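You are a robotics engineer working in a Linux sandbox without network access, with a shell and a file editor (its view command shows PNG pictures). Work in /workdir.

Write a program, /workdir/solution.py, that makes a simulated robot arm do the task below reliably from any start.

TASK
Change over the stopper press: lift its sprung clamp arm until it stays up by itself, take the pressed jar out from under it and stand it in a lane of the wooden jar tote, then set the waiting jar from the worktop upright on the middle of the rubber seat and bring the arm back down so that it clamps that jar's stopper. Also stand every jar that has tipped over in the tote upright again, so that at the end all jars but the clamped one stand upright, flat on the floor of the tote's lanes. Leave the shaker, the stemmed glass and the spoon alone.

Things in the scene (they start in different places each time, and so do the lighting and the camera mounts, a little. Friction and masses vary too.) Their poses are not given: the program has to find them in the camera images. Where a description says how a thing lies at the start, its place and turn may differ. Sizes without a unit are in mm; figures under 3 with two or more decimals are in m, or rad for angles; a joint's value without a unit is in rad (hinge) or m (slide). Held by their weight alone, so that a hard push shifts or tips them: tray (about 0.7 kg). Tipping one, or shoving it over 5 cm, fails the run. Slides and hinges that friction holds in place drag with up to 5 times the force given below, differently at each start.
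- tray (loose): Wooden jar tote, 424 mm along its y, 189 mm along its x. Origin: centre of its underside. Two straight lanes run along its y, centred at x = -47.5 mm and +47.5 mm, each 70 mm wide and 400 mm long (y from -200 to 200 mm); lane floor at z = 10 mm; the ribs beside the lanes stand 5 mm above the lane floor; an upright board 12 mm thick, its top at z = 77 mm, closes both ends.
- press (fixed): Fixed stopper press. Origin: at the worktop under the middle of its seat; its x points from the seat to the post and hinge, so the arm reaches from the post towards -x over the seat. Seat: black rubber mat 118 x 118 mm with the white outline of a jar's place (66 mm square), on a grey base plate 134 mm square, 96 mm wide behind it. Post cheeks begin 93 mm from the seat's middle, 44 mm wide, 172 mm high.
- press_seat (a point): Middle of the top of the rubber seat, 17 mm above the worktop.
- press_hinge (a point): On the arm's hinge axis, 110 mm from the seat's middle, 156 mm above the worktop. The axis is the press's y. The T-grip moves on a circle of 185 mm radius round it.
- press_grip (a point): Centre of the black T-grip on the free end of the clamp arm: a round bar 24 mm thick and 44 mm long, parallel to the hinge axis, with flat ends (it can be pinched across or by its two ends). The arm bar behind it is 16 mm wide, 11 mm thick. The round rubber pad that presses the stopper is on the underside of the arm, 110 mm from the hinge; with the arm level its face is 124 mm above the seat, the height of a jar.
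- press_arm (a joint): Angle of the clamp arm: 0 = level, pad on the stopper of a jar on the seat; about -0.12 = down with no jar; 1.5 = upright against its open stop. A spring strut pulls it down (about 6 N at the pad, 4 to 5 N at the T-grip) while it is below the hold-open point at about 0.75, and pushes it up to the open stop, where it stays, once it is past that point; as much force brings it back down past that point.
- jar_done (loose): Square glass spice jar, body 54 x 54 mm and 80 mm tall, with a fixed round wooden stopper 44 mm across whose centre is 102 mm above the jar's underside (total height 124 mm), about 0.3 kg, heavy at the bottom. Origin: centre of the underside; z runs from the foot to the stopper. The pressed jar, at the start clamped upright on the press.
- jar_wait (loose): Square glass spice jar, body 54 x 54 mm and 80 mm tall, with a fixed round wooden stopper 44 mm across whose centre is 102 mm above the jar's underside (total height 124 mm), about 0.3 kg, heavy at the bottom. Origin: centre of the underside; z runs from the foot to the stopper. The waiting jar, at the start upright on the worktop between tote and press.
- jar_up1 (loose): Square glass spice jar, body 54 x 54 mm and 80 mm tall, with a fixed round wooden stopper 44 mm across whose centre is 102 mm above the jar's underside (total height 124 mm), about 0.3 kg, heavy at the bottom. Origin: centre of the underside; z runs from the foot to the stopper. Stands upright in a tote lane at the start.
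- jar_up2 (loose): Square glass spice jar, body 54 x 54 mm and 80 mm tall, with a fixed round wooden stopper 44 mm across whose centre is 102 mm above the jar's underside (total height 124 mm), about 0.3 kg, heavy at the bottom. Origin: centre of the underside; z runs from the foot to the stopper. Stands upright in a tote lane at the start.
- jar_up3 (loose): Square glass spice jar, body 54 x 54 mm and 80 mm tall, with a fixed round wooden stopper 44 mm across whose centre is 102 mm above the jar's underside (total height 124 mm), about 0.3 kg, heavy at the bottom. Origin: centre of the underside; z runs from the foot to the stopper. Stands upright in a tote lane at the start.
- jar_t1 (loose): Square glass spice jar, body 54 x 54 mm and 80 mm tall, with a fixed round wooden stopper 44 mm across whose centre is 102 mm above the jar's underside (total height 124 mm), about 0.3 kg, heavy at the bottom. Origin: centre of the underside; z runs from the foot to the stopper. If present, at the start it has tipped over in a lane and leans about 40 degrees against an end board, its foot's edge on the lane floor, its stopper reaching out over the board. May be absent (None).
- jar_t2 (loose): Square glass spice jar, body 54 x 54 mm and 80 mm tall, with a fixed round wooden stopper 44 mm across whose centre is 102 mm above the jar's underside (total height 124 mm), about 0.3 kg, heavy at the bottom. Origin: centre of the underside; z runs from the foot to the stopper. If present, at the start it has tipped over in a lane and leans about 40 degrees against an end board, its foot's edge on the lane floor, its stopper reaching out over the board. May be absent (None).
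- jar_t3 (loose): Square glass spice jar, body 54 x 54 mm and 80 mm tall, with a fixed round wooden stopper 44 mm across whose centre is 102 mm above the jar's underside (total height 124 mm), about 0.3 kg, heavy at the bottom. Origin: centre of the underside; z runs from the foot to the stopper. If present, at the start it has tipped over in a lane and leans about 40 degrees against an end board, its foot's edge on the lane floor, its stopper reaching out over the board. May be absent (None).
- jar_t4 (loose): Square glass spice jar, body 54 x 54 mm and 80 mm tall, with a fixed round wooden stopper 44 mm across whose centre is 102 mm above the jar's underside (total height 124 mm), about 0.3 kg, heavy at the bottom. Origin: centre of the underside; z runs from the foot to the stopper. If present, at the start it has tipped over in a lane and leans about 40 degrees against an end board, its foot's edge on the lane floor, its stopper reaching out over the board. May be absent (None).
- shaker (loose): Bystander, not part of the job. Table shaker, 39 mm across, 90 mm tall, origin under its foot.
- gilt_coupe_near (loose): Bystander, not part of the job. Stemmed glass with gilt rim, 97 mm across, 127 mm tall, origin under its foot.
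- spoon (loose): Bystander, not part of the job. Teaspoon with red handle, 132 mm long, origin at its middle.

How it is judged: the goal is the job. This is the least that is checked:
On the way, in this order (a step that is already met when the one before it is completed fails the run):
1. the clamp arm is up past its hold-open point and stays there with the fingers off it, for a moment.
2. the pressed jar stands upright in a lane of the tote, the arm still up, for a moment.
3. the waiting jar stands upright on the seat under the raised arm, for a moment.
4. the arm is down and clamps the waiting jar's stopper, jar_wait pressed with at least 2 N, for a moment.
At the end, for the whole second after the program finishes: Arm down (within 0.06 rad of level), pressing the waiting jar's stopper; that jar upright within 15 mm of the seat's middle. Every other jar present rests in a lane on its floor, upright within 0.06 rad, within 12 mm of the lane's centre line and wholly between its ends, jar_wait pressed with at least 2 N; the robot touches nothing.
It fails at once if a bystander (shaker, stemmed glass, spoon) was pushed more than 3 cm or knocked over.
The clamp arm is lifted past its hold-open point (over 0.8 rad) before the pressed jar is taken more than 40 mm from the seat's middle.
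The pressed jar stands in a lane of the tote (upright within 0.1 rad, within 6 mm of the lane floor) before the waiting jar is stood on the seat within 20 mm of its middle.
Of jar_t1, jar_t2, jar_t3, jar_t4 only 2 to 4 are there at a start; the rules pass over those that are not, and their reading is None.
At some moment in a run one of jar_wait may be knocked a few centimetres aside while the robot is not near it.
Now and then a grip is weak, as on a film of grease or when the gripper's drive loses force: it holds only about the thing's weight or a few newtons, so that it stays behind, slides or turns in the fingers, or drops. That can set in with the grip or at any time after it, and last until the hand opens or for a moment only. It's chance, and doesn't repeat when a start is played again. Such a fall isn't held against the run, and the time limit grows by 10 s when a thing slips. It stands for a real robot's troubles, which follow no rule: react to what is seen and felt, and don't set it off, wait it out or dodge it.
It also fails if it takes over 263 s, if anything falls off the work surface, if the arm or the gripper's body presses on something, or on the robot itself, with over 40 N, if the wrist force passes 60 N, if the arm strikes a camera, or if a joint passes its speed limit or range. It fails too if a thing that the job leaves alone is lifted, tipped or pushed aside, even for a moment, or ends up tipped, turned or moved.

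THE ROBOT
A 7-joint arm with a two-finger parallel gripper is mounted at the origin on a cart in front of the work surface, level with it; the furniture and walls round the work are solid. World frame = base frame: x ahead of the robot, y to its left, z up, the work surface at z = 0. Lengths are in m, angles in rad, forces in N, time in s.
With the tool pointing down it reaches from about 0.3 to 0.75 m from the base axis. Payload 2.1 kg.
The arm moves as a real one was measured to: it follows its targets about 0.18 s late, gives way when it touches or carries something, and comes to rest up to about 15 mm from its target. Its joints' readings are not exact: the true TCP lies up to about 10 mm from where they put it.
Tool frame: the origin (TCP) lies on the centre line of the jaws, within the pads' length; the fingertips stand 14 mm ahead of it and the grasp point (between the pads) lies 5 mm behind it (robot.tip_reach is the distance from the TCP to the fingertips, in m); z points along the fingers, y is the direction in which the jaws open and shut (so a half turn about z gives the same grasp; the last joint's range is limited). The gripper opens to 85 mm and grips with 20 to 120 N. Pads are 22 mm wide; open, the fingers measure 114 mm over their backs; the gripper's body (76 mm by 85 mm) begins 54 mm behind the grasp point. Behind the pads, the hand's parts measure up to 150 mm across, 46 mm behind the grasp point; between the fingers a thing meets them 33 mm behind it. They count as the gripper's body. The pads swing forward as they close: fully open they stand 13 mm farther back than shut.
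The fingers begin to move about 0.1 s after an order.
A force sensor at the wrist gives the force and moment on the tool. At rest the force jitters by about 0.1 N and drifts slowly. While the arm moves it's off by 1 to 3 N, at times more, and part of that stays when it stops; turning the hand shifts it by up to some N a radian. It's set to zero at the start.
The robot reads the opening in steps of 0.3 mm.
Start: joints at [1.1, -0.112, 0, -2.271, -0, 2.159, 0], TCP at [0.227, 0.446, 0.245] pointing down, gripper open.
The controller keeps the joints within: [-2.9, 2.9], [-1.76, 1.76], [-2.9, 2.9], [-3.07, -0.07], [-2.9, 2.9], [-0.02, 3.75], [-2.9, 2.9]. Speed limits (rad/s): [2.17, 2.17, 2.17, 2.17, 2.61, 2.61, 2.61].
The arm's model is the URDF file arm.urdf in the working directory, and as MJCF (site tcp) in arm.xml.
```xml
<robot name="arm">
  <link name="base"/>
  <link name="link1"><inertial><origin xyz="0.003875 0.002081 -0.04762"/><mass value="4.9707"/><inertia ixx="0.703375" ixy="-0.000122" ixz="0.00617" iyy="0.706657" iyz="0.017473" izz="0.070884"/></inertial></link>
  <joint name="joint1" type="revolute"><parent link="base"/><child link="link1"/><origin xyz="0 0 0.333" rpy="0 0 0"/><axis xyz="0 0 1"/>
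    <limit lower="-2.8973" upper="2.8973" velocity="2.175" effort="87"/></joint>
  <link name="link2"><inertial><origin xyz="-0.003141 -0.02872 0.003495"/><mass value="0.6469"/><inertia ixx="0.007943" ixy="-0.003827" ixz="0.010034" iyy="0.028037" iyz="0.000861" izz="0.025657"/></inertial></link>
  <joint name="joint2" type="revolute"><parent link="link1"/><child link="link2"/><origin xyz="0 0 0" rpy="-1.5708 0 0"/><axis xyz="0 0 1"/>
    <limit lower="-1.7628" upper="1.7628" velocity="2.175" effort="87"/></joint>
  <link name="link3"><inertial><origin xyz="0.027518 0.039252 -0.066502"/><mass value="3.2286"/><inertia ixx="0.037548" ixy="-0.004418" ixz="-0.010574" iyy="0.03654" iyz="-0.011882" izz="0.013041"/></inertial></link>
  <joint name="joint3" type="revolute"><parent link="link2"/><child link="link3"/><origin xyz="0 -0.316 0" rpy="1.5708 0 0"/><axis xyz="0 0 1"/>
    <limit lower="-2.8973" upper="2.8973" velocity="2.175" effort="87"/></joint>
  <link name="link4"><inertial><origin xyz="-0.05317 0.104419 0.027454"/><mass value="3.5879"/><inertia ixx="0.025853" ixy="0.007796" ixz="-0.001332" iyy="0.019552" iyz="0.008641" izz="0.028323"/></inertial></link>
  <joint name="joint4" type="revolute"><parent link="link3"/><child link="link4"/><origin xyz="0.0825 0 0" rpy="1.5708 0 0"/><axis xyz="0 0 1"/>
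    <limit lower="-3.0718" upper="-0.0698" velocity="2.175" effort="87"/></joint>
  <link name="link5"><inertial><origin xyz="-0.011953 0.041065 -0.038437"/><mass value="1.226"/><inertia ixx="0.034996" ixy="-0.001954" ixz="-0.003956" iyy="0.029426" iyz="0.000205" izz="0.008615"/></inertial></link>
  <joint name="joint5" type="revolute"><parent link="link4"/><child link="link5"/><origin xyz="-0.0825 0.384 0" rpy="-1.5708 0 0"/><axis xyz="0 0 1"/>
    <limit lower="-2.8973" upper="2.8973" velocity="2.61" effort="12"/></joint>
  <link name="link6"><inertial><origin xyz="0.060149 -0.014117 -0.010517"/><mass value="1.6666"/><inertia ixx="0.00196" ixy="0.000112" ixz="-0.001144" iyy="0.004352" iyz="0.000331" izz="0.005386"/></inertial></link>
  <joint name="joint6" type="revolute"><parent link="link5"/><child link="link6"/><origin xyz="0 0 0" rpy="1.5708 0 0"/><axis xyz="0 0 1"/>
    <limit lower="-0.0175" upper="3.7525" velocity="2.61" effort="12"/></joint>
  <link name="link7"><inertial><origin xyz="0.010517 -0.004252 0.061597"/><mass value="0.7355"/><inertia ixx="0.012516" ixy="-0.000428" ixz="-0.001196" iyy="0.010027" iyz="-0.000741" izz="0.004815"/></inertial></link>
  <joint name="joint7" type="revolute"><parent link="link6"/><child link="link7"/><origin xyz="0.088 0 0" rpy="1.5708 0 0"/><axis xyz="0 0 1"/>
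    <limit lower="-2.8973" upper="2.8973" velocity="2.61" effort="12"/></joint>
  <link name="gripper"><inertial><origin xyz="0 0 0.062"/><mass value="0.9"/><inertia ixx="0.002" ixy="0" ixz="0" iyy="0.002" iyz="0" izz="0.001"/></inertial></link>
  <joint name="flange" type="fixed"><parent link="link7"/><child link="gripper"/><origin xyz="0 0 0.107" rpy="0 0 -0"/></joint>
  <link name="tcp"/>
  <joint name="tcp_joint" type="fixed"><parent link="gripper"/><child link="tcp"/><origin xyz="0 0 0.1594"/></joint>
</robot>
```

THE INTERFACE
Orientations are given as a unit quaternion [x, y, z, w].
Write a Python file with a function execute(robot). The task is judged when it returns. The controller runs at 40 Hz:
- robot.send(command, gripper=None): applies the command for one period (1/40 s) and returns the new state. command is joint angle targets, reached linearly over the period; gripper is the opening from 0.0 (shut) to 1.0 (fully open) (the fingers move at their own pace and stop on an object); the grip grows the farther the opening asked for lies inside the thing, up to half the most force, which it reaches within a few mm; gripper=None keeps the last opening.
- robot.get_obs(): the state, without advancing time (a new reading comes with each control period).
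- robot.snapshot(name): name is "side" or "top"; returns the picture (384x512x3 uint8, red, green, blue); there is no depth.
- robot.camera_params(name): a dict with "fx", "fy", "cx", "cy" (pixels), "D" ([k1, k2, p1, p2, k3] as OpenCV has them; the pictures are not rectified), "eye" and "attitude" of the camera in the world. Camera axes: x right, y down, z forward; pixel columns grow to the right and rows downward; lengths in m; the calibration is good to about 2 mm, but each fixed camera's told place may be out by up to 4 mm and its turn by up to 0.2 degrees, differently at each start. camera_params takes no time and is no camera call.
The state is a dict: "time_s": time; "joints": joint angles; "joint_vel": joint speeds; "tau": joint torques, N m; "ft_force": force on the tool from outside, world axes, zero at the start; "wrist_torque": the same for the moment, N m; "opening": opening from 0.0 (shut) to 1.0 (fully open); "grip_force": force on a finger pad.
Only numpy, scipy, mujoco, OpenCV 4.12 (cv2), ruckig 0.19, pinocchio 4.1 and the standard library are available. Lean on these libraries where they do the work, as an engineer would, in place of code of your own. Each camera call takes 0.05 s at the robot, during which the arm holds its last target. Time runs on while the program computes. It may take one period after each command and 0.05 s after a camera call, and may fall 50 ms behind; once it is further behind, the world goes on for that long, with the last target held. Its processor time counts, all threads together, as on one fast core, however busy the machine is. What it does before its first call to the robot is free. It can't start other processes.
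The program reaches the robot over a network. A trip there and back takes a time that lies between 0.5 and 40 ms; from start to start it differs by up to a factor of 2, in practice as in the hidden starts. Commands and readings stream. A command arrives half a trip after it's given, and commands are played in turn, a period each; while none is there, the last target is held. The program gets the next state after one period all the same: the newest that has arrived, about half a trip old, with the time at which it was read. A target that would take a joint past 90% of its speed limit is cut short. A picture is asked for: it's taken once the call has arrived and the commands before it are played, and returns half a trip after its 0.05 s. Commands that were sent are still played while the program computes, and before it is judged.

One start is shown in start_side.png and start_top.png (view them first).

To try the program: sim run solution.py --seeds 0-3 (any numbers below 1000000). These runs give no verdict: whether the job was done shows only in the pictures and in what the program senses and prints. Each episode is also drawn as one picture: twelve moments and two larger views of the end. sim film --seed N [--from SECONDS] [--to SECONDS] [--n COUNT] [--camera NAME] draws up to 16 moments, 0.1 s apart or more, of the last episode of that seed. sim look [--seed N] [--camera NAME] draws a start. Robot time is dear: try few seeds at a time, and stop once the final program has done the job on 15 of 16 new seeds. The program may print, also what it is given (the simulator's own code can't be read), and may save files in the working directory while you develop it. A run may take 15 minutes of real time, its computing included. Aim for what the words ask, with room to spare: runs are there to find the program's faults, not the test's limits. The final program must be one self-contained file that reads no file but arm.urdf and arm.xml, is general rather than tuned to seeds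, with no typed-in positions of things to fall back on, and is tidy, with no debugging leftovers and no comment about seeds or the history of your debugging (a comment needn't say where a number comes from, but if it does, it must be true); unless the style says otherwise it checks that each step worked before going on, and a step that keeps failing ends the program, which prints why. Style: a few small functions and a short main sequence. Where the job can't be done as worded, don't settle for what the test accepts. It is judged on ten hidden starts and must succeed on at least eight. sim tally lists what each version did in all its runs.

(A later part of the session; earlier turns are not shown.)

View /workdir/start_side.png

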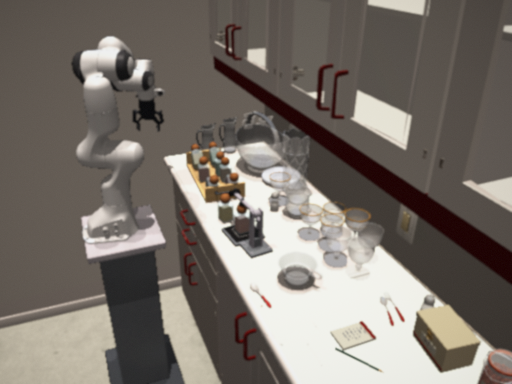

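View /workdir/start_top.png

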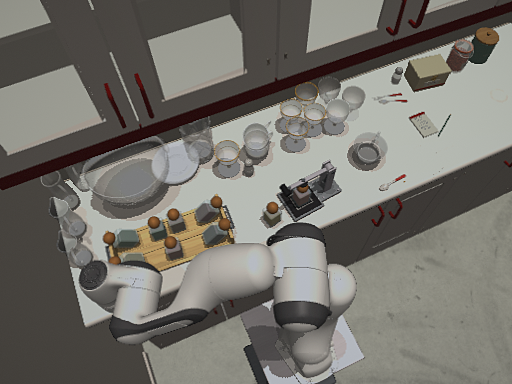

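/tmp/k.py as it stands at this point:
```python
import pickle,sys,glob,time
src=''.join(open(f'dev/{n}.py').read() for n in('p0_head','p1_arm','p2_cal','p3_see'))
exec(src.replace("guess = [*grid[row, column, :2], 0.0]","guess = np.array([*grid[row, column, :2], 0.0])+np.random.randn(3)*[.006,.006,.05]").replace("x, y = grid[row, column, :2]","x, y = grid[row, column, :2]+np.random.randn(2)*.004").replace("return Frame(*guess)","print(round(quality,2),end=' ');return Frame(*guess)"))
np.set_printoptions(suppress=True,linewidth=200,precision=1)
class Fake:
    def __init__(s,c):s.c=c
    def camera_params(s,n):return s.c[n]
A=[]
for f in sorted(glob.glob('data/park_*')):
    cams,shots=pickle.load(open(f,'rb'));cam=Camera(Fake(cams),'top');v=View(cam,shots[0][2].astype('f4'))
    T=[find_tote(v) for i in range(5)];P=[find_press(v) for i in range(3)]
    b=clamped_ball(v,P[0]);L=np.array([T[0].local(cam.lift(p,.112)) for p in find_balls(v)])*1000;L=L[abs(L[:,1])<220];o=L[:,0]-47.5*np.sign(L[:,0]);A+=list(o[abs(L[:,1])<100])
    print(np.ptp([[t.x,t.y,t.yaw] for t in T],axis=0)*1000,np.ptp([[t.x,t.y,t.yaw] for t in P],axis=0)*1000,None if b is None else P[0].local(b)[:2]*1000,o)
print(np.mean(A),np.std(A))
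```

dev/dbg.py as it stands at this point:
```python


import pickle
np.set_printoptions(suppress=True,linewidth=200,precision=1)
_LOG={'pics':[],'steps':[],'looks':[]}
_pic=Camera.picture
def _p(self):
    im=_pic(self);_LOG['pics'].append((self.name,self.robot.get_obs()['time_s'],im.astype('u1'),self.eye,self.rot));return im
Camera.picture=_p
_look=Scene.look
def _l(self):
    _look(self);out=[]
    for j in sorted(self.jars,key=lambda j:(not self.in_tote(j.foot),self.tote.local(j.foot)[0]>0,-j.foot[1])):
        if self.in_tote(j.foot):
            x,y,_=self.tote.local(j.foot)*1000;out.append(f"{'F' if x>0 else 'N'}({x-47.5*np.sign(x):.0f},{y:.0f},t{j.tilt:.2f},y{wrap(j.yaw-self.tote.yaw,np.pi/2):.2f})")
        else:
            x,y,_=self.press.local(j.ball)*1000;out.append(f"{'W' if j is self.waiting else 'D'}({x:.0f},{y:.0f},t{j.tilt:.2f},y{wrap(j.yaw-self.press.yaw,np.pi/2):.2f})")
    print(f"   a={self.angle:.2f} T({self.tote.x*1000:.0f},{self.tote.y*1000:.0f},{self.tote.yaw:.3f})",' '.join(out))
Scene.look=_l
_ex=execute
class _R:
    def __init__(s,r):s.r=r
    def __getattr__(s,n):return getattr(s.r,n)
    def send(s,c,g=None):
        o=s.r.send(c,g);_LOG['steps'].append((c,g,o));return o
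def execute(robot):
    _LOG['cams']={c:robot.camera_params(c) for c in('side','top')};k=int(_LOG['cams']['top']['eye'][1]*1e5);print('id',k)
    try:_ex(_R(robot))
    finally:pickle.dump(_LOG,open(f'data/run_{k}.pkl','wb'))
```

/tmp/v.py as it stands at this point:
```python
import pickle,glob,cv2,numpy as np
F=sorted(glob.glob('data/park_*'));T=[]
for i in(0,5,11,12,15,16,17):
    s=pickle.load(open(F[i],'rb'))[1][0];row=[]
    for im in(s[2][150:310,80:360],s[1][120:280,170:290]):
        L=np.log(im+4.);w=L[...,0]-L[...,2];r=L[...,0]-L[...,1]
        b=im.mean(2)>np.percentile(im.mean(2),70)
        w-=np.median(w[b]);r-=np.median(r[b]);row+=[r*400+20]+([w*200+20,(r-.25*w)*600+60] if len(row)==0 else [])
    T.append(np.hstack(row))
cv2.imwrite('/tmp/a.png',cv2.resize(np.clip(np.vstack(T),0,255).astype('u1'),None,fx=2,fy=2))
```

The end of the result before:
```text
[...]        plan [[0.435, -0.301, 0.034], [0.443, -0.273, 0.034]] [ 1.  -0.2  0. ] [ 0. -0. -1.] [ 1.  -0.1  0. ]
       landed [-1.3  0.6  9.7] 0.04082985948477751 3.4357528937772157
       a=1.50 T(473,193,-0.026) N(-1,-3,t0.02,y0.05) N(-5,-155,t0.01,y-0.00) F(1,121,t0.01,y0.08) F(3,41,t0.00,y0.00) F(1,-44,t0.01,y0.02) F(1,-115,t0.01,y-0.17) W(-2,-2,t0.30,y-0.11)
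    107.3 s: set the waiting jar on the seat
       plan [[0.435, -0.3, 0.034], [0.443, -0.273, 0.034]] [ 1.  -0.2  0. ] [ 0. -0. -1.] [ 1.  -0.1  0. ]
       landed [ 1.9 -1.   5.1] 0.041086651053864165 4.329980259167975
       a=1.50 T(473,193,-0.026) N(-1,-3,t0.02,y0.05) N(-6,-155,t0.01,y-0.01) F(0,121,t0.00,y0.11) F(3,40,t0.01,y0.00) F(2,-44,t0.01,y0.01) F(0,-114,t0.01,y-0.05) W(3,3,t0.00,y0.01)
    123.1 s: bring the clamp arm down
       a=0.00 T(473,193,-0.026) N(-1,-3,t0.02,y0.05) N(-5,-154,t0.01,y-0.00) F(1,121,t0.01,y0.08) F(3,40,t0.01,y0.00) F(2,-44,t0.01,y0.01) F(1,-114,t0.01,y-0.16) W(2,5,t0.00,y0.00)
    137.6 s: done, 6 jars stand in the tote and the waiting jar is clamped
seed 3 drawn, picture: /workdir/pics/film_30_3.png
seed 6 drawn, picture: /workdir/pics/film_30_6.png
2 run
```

```bash
cd /workdir; cat > dev/lg.py <<'E'
import pickle,sys
exec(''.join(open(f'dev/{n}.py').read() for n in('p0_head','p1_arm')))
np.set_printoptions(suppress=True,linewidth=200,precision=1)
L=pickle.load(open(f'data/run_{sys.argv[1]}.pkl','rb'));a,b=map(float,sys.argv[2:4])
for c,g,o in L['steps'][::int(sys.argv[4])]:
    if a<=o['time_s']<=b:print(round(o['time_s'],2),forward(o['joints'])[0]*1000,round(g*85,1),round(o['opening']*85,1),round(o['grip_force'],1),o['ft_force'],(o['wrist_torque']*100).round())
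E
python dev/lg.py 19664 64 75 6; python -c "
import pickle,cv2,numpy as np
T=[]
for k in(19664,20970):
  P=[p for p in pickle.load(open(f'data/run_{k}.pkl','rb'))['pics'] if p[0]=='top']
  T.append(np.hstack([cv2.resize(P[i][2][150:240,265:345,::-1],None,fx=6,fy=6,interpolation=cv2.INTER_CUBIC) for i in ((-6,-4,-2,-1) if k==19664 else (-4,-3,-2,-1))]))
cv2.imwrite('/tmp/a.png',np.vstack(T))"
```

View /tmp/a.png

```text
64.08 [ 431.6 -225.3  230.3] 66.0 66.0 0.0 [-1.1 -1.4  1.2] [-20.   4.  -3.]
64.23 [ 430.9 -251.4  213.9] 66.0 66.0 0.0 [-2.3 -1.6  0.3] [-16.   4.  -2.]
64.38 [ 433.6 -265.4  199.8] 66.0 66.0 0.0 [-2.7  0.1 -0.8] [-11.   5.  -2.]
64.53 [ 437.2 -271.9  189.5] 66.0 66.0 0.0 [-2.1  0.4 -0.2] [-7.  3. -4.]
64.68 [ 439.8 -274.5  183.8] 66.0 66.0 0.0 [-2.3  1.  -0.2] [-4.  4. -3.]
64.83 [ 441.  -275.3  182.1] 66.0 66.0 0.0 [-2.5  0.5  0. ] [-5.  6. -3.]
64.98 [ 442.1 -275.3  182.6] 66.0 66.0 0.0 [-2.1  0.5 -0.1] [-2.  5. -3.]
65.13 [ 442.9 -275.8  182.8] 66.0 66.0 0.0 [-2.5  0.4  0.8] [-2.  4. -3.]
65.28 [ 443.8 -277.5  179.5] 66.0 66.0 0.0 [-2.5  0.7 -0.2] [-0.  8. -4.]
65.43 [ 445.4 -279.4  169.8] 66.0 66.0 0.0 [-1.9  0.2  0.8] [-4.  2. -3.]
65.58 [ 445.3 -279.8  154.5] 66.0 66.0 0.0 [-2.   0.1 -0.5] [-5.  6. -5.]
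65.73 [ 445.1 -279.7  139.1] 66.0 66.0 0.0 [-1.5  0.1 -0.3] [-3.  3. -3.]
65.88 [ 445.1 -279.5  127.8] 66.0 66.0 0.0 [-2.2  0.1 -0.5] [-3.  7. -5.]
66.03 [ 445.1 -279.5  122.8] 66.0 66.0 0.0 [-2.7  0.5  0. ] [-3.  7. -6.]
66.18 [ 445.  -279.4  122.3] 66.0 66.0 0.0 [-2.8  0.4  0.2] [-0.  7. -3.]
66.33 [ 444.6 -280.   122.3] 66.0 66.0 0.0 [-2.5  0.5 -0. ] [-2.  5. -5.]
66.48 [ 444.1 -280.8  122.4] 66.0 66.0 0.0 [-2.4  0.5  0. ] [-4.  7. -4.]
66.63 [ 443.7 -281.5  122.4] 66.0 66.0 0.0 [-2.1  0.3  0.2] [-2.  8. -3.]
66.78 [ 443.5 -281.7  122.4] 66.0 66.0 0.0 [-2.1  0.5  0.1] [-3.  6. -2.]
66.93 [ 443.5 -281.7  122.4] 66.0 66.0 0.0 [-2.1  0.4  0. ] [-3.  7. -4.]
67.08 [ 443.4 -281.7  122.3] 66.0 66.0 0.0 [-2.   0.6  0.2] [-3.  5. -2.]
67.23 [ 443.2 -281.5  122.1] 66.0 66.0 0.0 [-1.8  0.4  0. ] [-3.  3. -5.]
67.38 [ 442.9 -281.3  121.9] 66.0 66.0 0.0 [-1.9  0.4  0.2] [-2.  6. -2.]
67.53 [ 442.9 -281.   121.8] 66.0 66.0 0.0 [-1.9  0.7 -0.1] [-1.  5. -3.]
67.68 [ 443.  -280.5  121.7] 30.0 66.0 0.0 [-1.7  0.5 -0.2] [-1.  3. -2.]
67.83 [ 443.2 -280.2  121.7] 30.0 46.7 0.0 [-1.7  0.6  0.2] [-2.  5. -2.]
67.98 [ 443.2 -280.2  122.2] 30.0 41.1 61.1 [-2.6  0.6  2. ] [-7. 15. -1.]
68.13 [ 443.2 -280.2  122.2] 30.0 41.1 61.1 [-2.6  0.5  2.5] [-8. 15. -0.]
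68.28 [ 443.  -280.2  121.9] 30.0 42.4 23.9 [-2.3  0.4  0.3] [-14.  16.  -0.]
68.43 [ 443.  -280.2  121.9] 30.0 42.4 23.6 [-2.3  0.5 -0. ] [-12.  12.  -0.]
68.58 [ 442.8 -280.   124.3] 30.0 42.4 22.5 [-2.1  0.4 -3.7] [-7.  2. -2.]
68.73 [ 442.  -279.3  138. ] 30.0 40.8 60.9 [-2.2  0.  -3.9] [-1.  6. -5.]
68.88 [ 441.7 -279.1  161.7] 30.0 40.8 60.9 [-1.6  0.4 -3. ] [-4.  6. -2.]
69.03 [ 441.7 -279.3  189.5] 30.0 40.8 60.9 [-2.3  0.2 -3.4] [-4.  6. -2.]
69.18 [ 441.6 -279.4  215.6] 30.0 40.8 60.9 [-1.7  0.5 -2.2] [-3.  8. -5.]
69.33 [ 441.7 -279.5  234.6] 30.0 40.8 60.9 [-1.6  0.2 -2.2] [-4.  3. -2.]
69.48 [ 441.9 -279.7  243.9] 30.0 40.8 60.9 [-1.9  0.7 -2.1] [-2.  5. -2.]
69.63 [ 442.  -279.8  245.3] 30.0 40.8 60.9 [-2.3  0.8 -3. ] [-1.  6. -3.]
69.78 [ 442.  -279.8  245.3] 30.0 40.8 60.9 [-2.2  0.9 -3. ] [-3.  4. -2.]
69.93 [ 442.4 -279.2  245.9] 30.0 40.8 60.9 [-2.2  0.6 -3.2] [-9.  3. -2.]
70.08 [ 442.1 -274.3  246.7] 30.0 40.8 60.9 [-1.5  0.1 -2.5] [-11.   3.  -3.]
70.23 [ 440.9 -263.   247. ] 30.0 40.8 60.9 [-1.3  0.2 -2.8] [-14.   3.  -2.]
70.38 [ 439.8 -245.8  247.1] 30.0 40.8 60.9 [-2.  -0.4 -2.8] [-12.   6.  -4.]
70.53 [ 438.6 -222.6  247.2] 30.0 40.8 60.9 [-2.2 -0.3 -3.3] [-11.   5.  -3.]
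70.68 [ 437.  -194.2  247.3] 30.0 40.8 60.9 [-2.8 -0.7 -3.5] [-6.  4. -2.]
70.83 [ 435.2 -161.9  247.2] 30.0 40.8 60.9 [-1.   0.1 -3.1] [-6.  3. -4.]
70.98 [ 433.1 -127.5  246.9] 30.0 40.8 60.9 [-2.4 -0.8 -3. ] [-3.  7. -4.]
71.13 [431.3 -92.7 246.6] 30.0 40.8 60.9 [-1.1  0.9 -2.4] [-1.  5. -2.]
71.28 [429.9 -59.6 246.3] 30.0 40.8 60.9 [-1.4  1.4 -2.8] [ 4.  4. -2.]
71.43 [428.8 -29.7 246.2] 30.0 40.8 60.9 [-2.3  1.2 -3.1] [ 4.  5. -1.]
71.58 [427.8  -4.5 246.1] 30.0 40.8 60.9 [-2.2  2.  -2.6] [ 5.  4. -4.]
71.73 [427.   14.8 246.1] 30.0 40.8 60.9 [-1.3  0.9 -3.3] [ 5.  3. -2.]
71.88 [426.4  27.8 246.2] 30.0 40.8 60.9 [-1.6  1.1 -3.2] [ 5.  5. -5.]
72.03 [425.9  34.8 246.2] 30.0 40.8 60.9 [-1.5  0.6 -3. ] [ 1.  5. -2.]
72.18 [425.7  37.3 246.2] 30.0 40.8 60.9 [-1.8  1.  -2.6] [-0.  3. -3.]
72.33 [425.6  37.8 246.1] 30.0 40.8 60.9 [-1.7  0.4 -2.9] [-4.  3. -4.]
72.48 [425.4  38.6 246.1] 30.0 40.8 60.9 [-1.5  0.4 -3. ] [-4.  3. -3.]
72.63 [425.   39.4 246. ] 30.0 40.8 60.9 [-1.6  0.4 -2.6] [-4.  2. -2.]
72.78 [424.9  39.6 245.9] 30.0 40.8 60.9 [-1.5  0.3 -2.6] [-7. -0. -3.]
72.93 [422.9  39.4 243.5] 30.0 40.8 60.9 [-2.4  0.7 -2.4] [-3.  8. -4.]
73.08 [421.8  39.4 235.2] 30.0 40.8 60.9 [-1.4  1.  -2.1] [-3.  1. -1.]
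73.23 [422.2  39.5 221.4] 30.0 40.8 60.9 [-1.5  0.3 -2.9] [-2.  4. -4.]
73.38 [422.5  39.6 203.9] 30.0 40.8 60.9 [-1.9  1.2 -2.2] [-3.  0. -1.]
73.53 [422.8  39.7 184.8] 30.0 40.8 60.9 [-1.6  0.3 -2.5] [-3. -1. -4.]
73.68 [422.9  39.7 165.8] 30.0 40.8 60.9 [-1.8  0.9 -2.5] [-4. -4. -1.]
73.83 [422.9  39.8 148.8] 30.0 40.8 60.9 [-2.3  0.6 -2.9] [-4.  1. -4.]
73.98 [422.8  39.9 135.6] 30.0 40.8 60.9 [-2.  -0.  -3.4] [-2.  1. -3.]
74.13 [422.7  39.9 127.3] 30.0 40.8 60.9 [-1.2  0.4 -3.5] [-4.  1. -4.]
74.28 [423.6  39.9 126.6] 66.0 40.8 60.9 [-2.1  0.6 -3.2] [-3.  1. -2.]
74.43 [423.3  39.9 124.9] 66.0 56.2 0.0 [-2.   0.5  0.4] [-4.  3. -4.]
74.58 [423.5  39.9 124.3] 66.0 66.0 0.0 [-1.9  1.   0.2] [ 0.  4. -4.]
74.73 [423.5  39.9 124.2] 66.0 66.0 0.0 [-2.   0.7  0.1] [-1.  5. -3.]
74.88 [423.5  39.9 124.3] 66.0 66.0 0.0 [-2.   0.6  0.1] [-1.  3. -3.]
```

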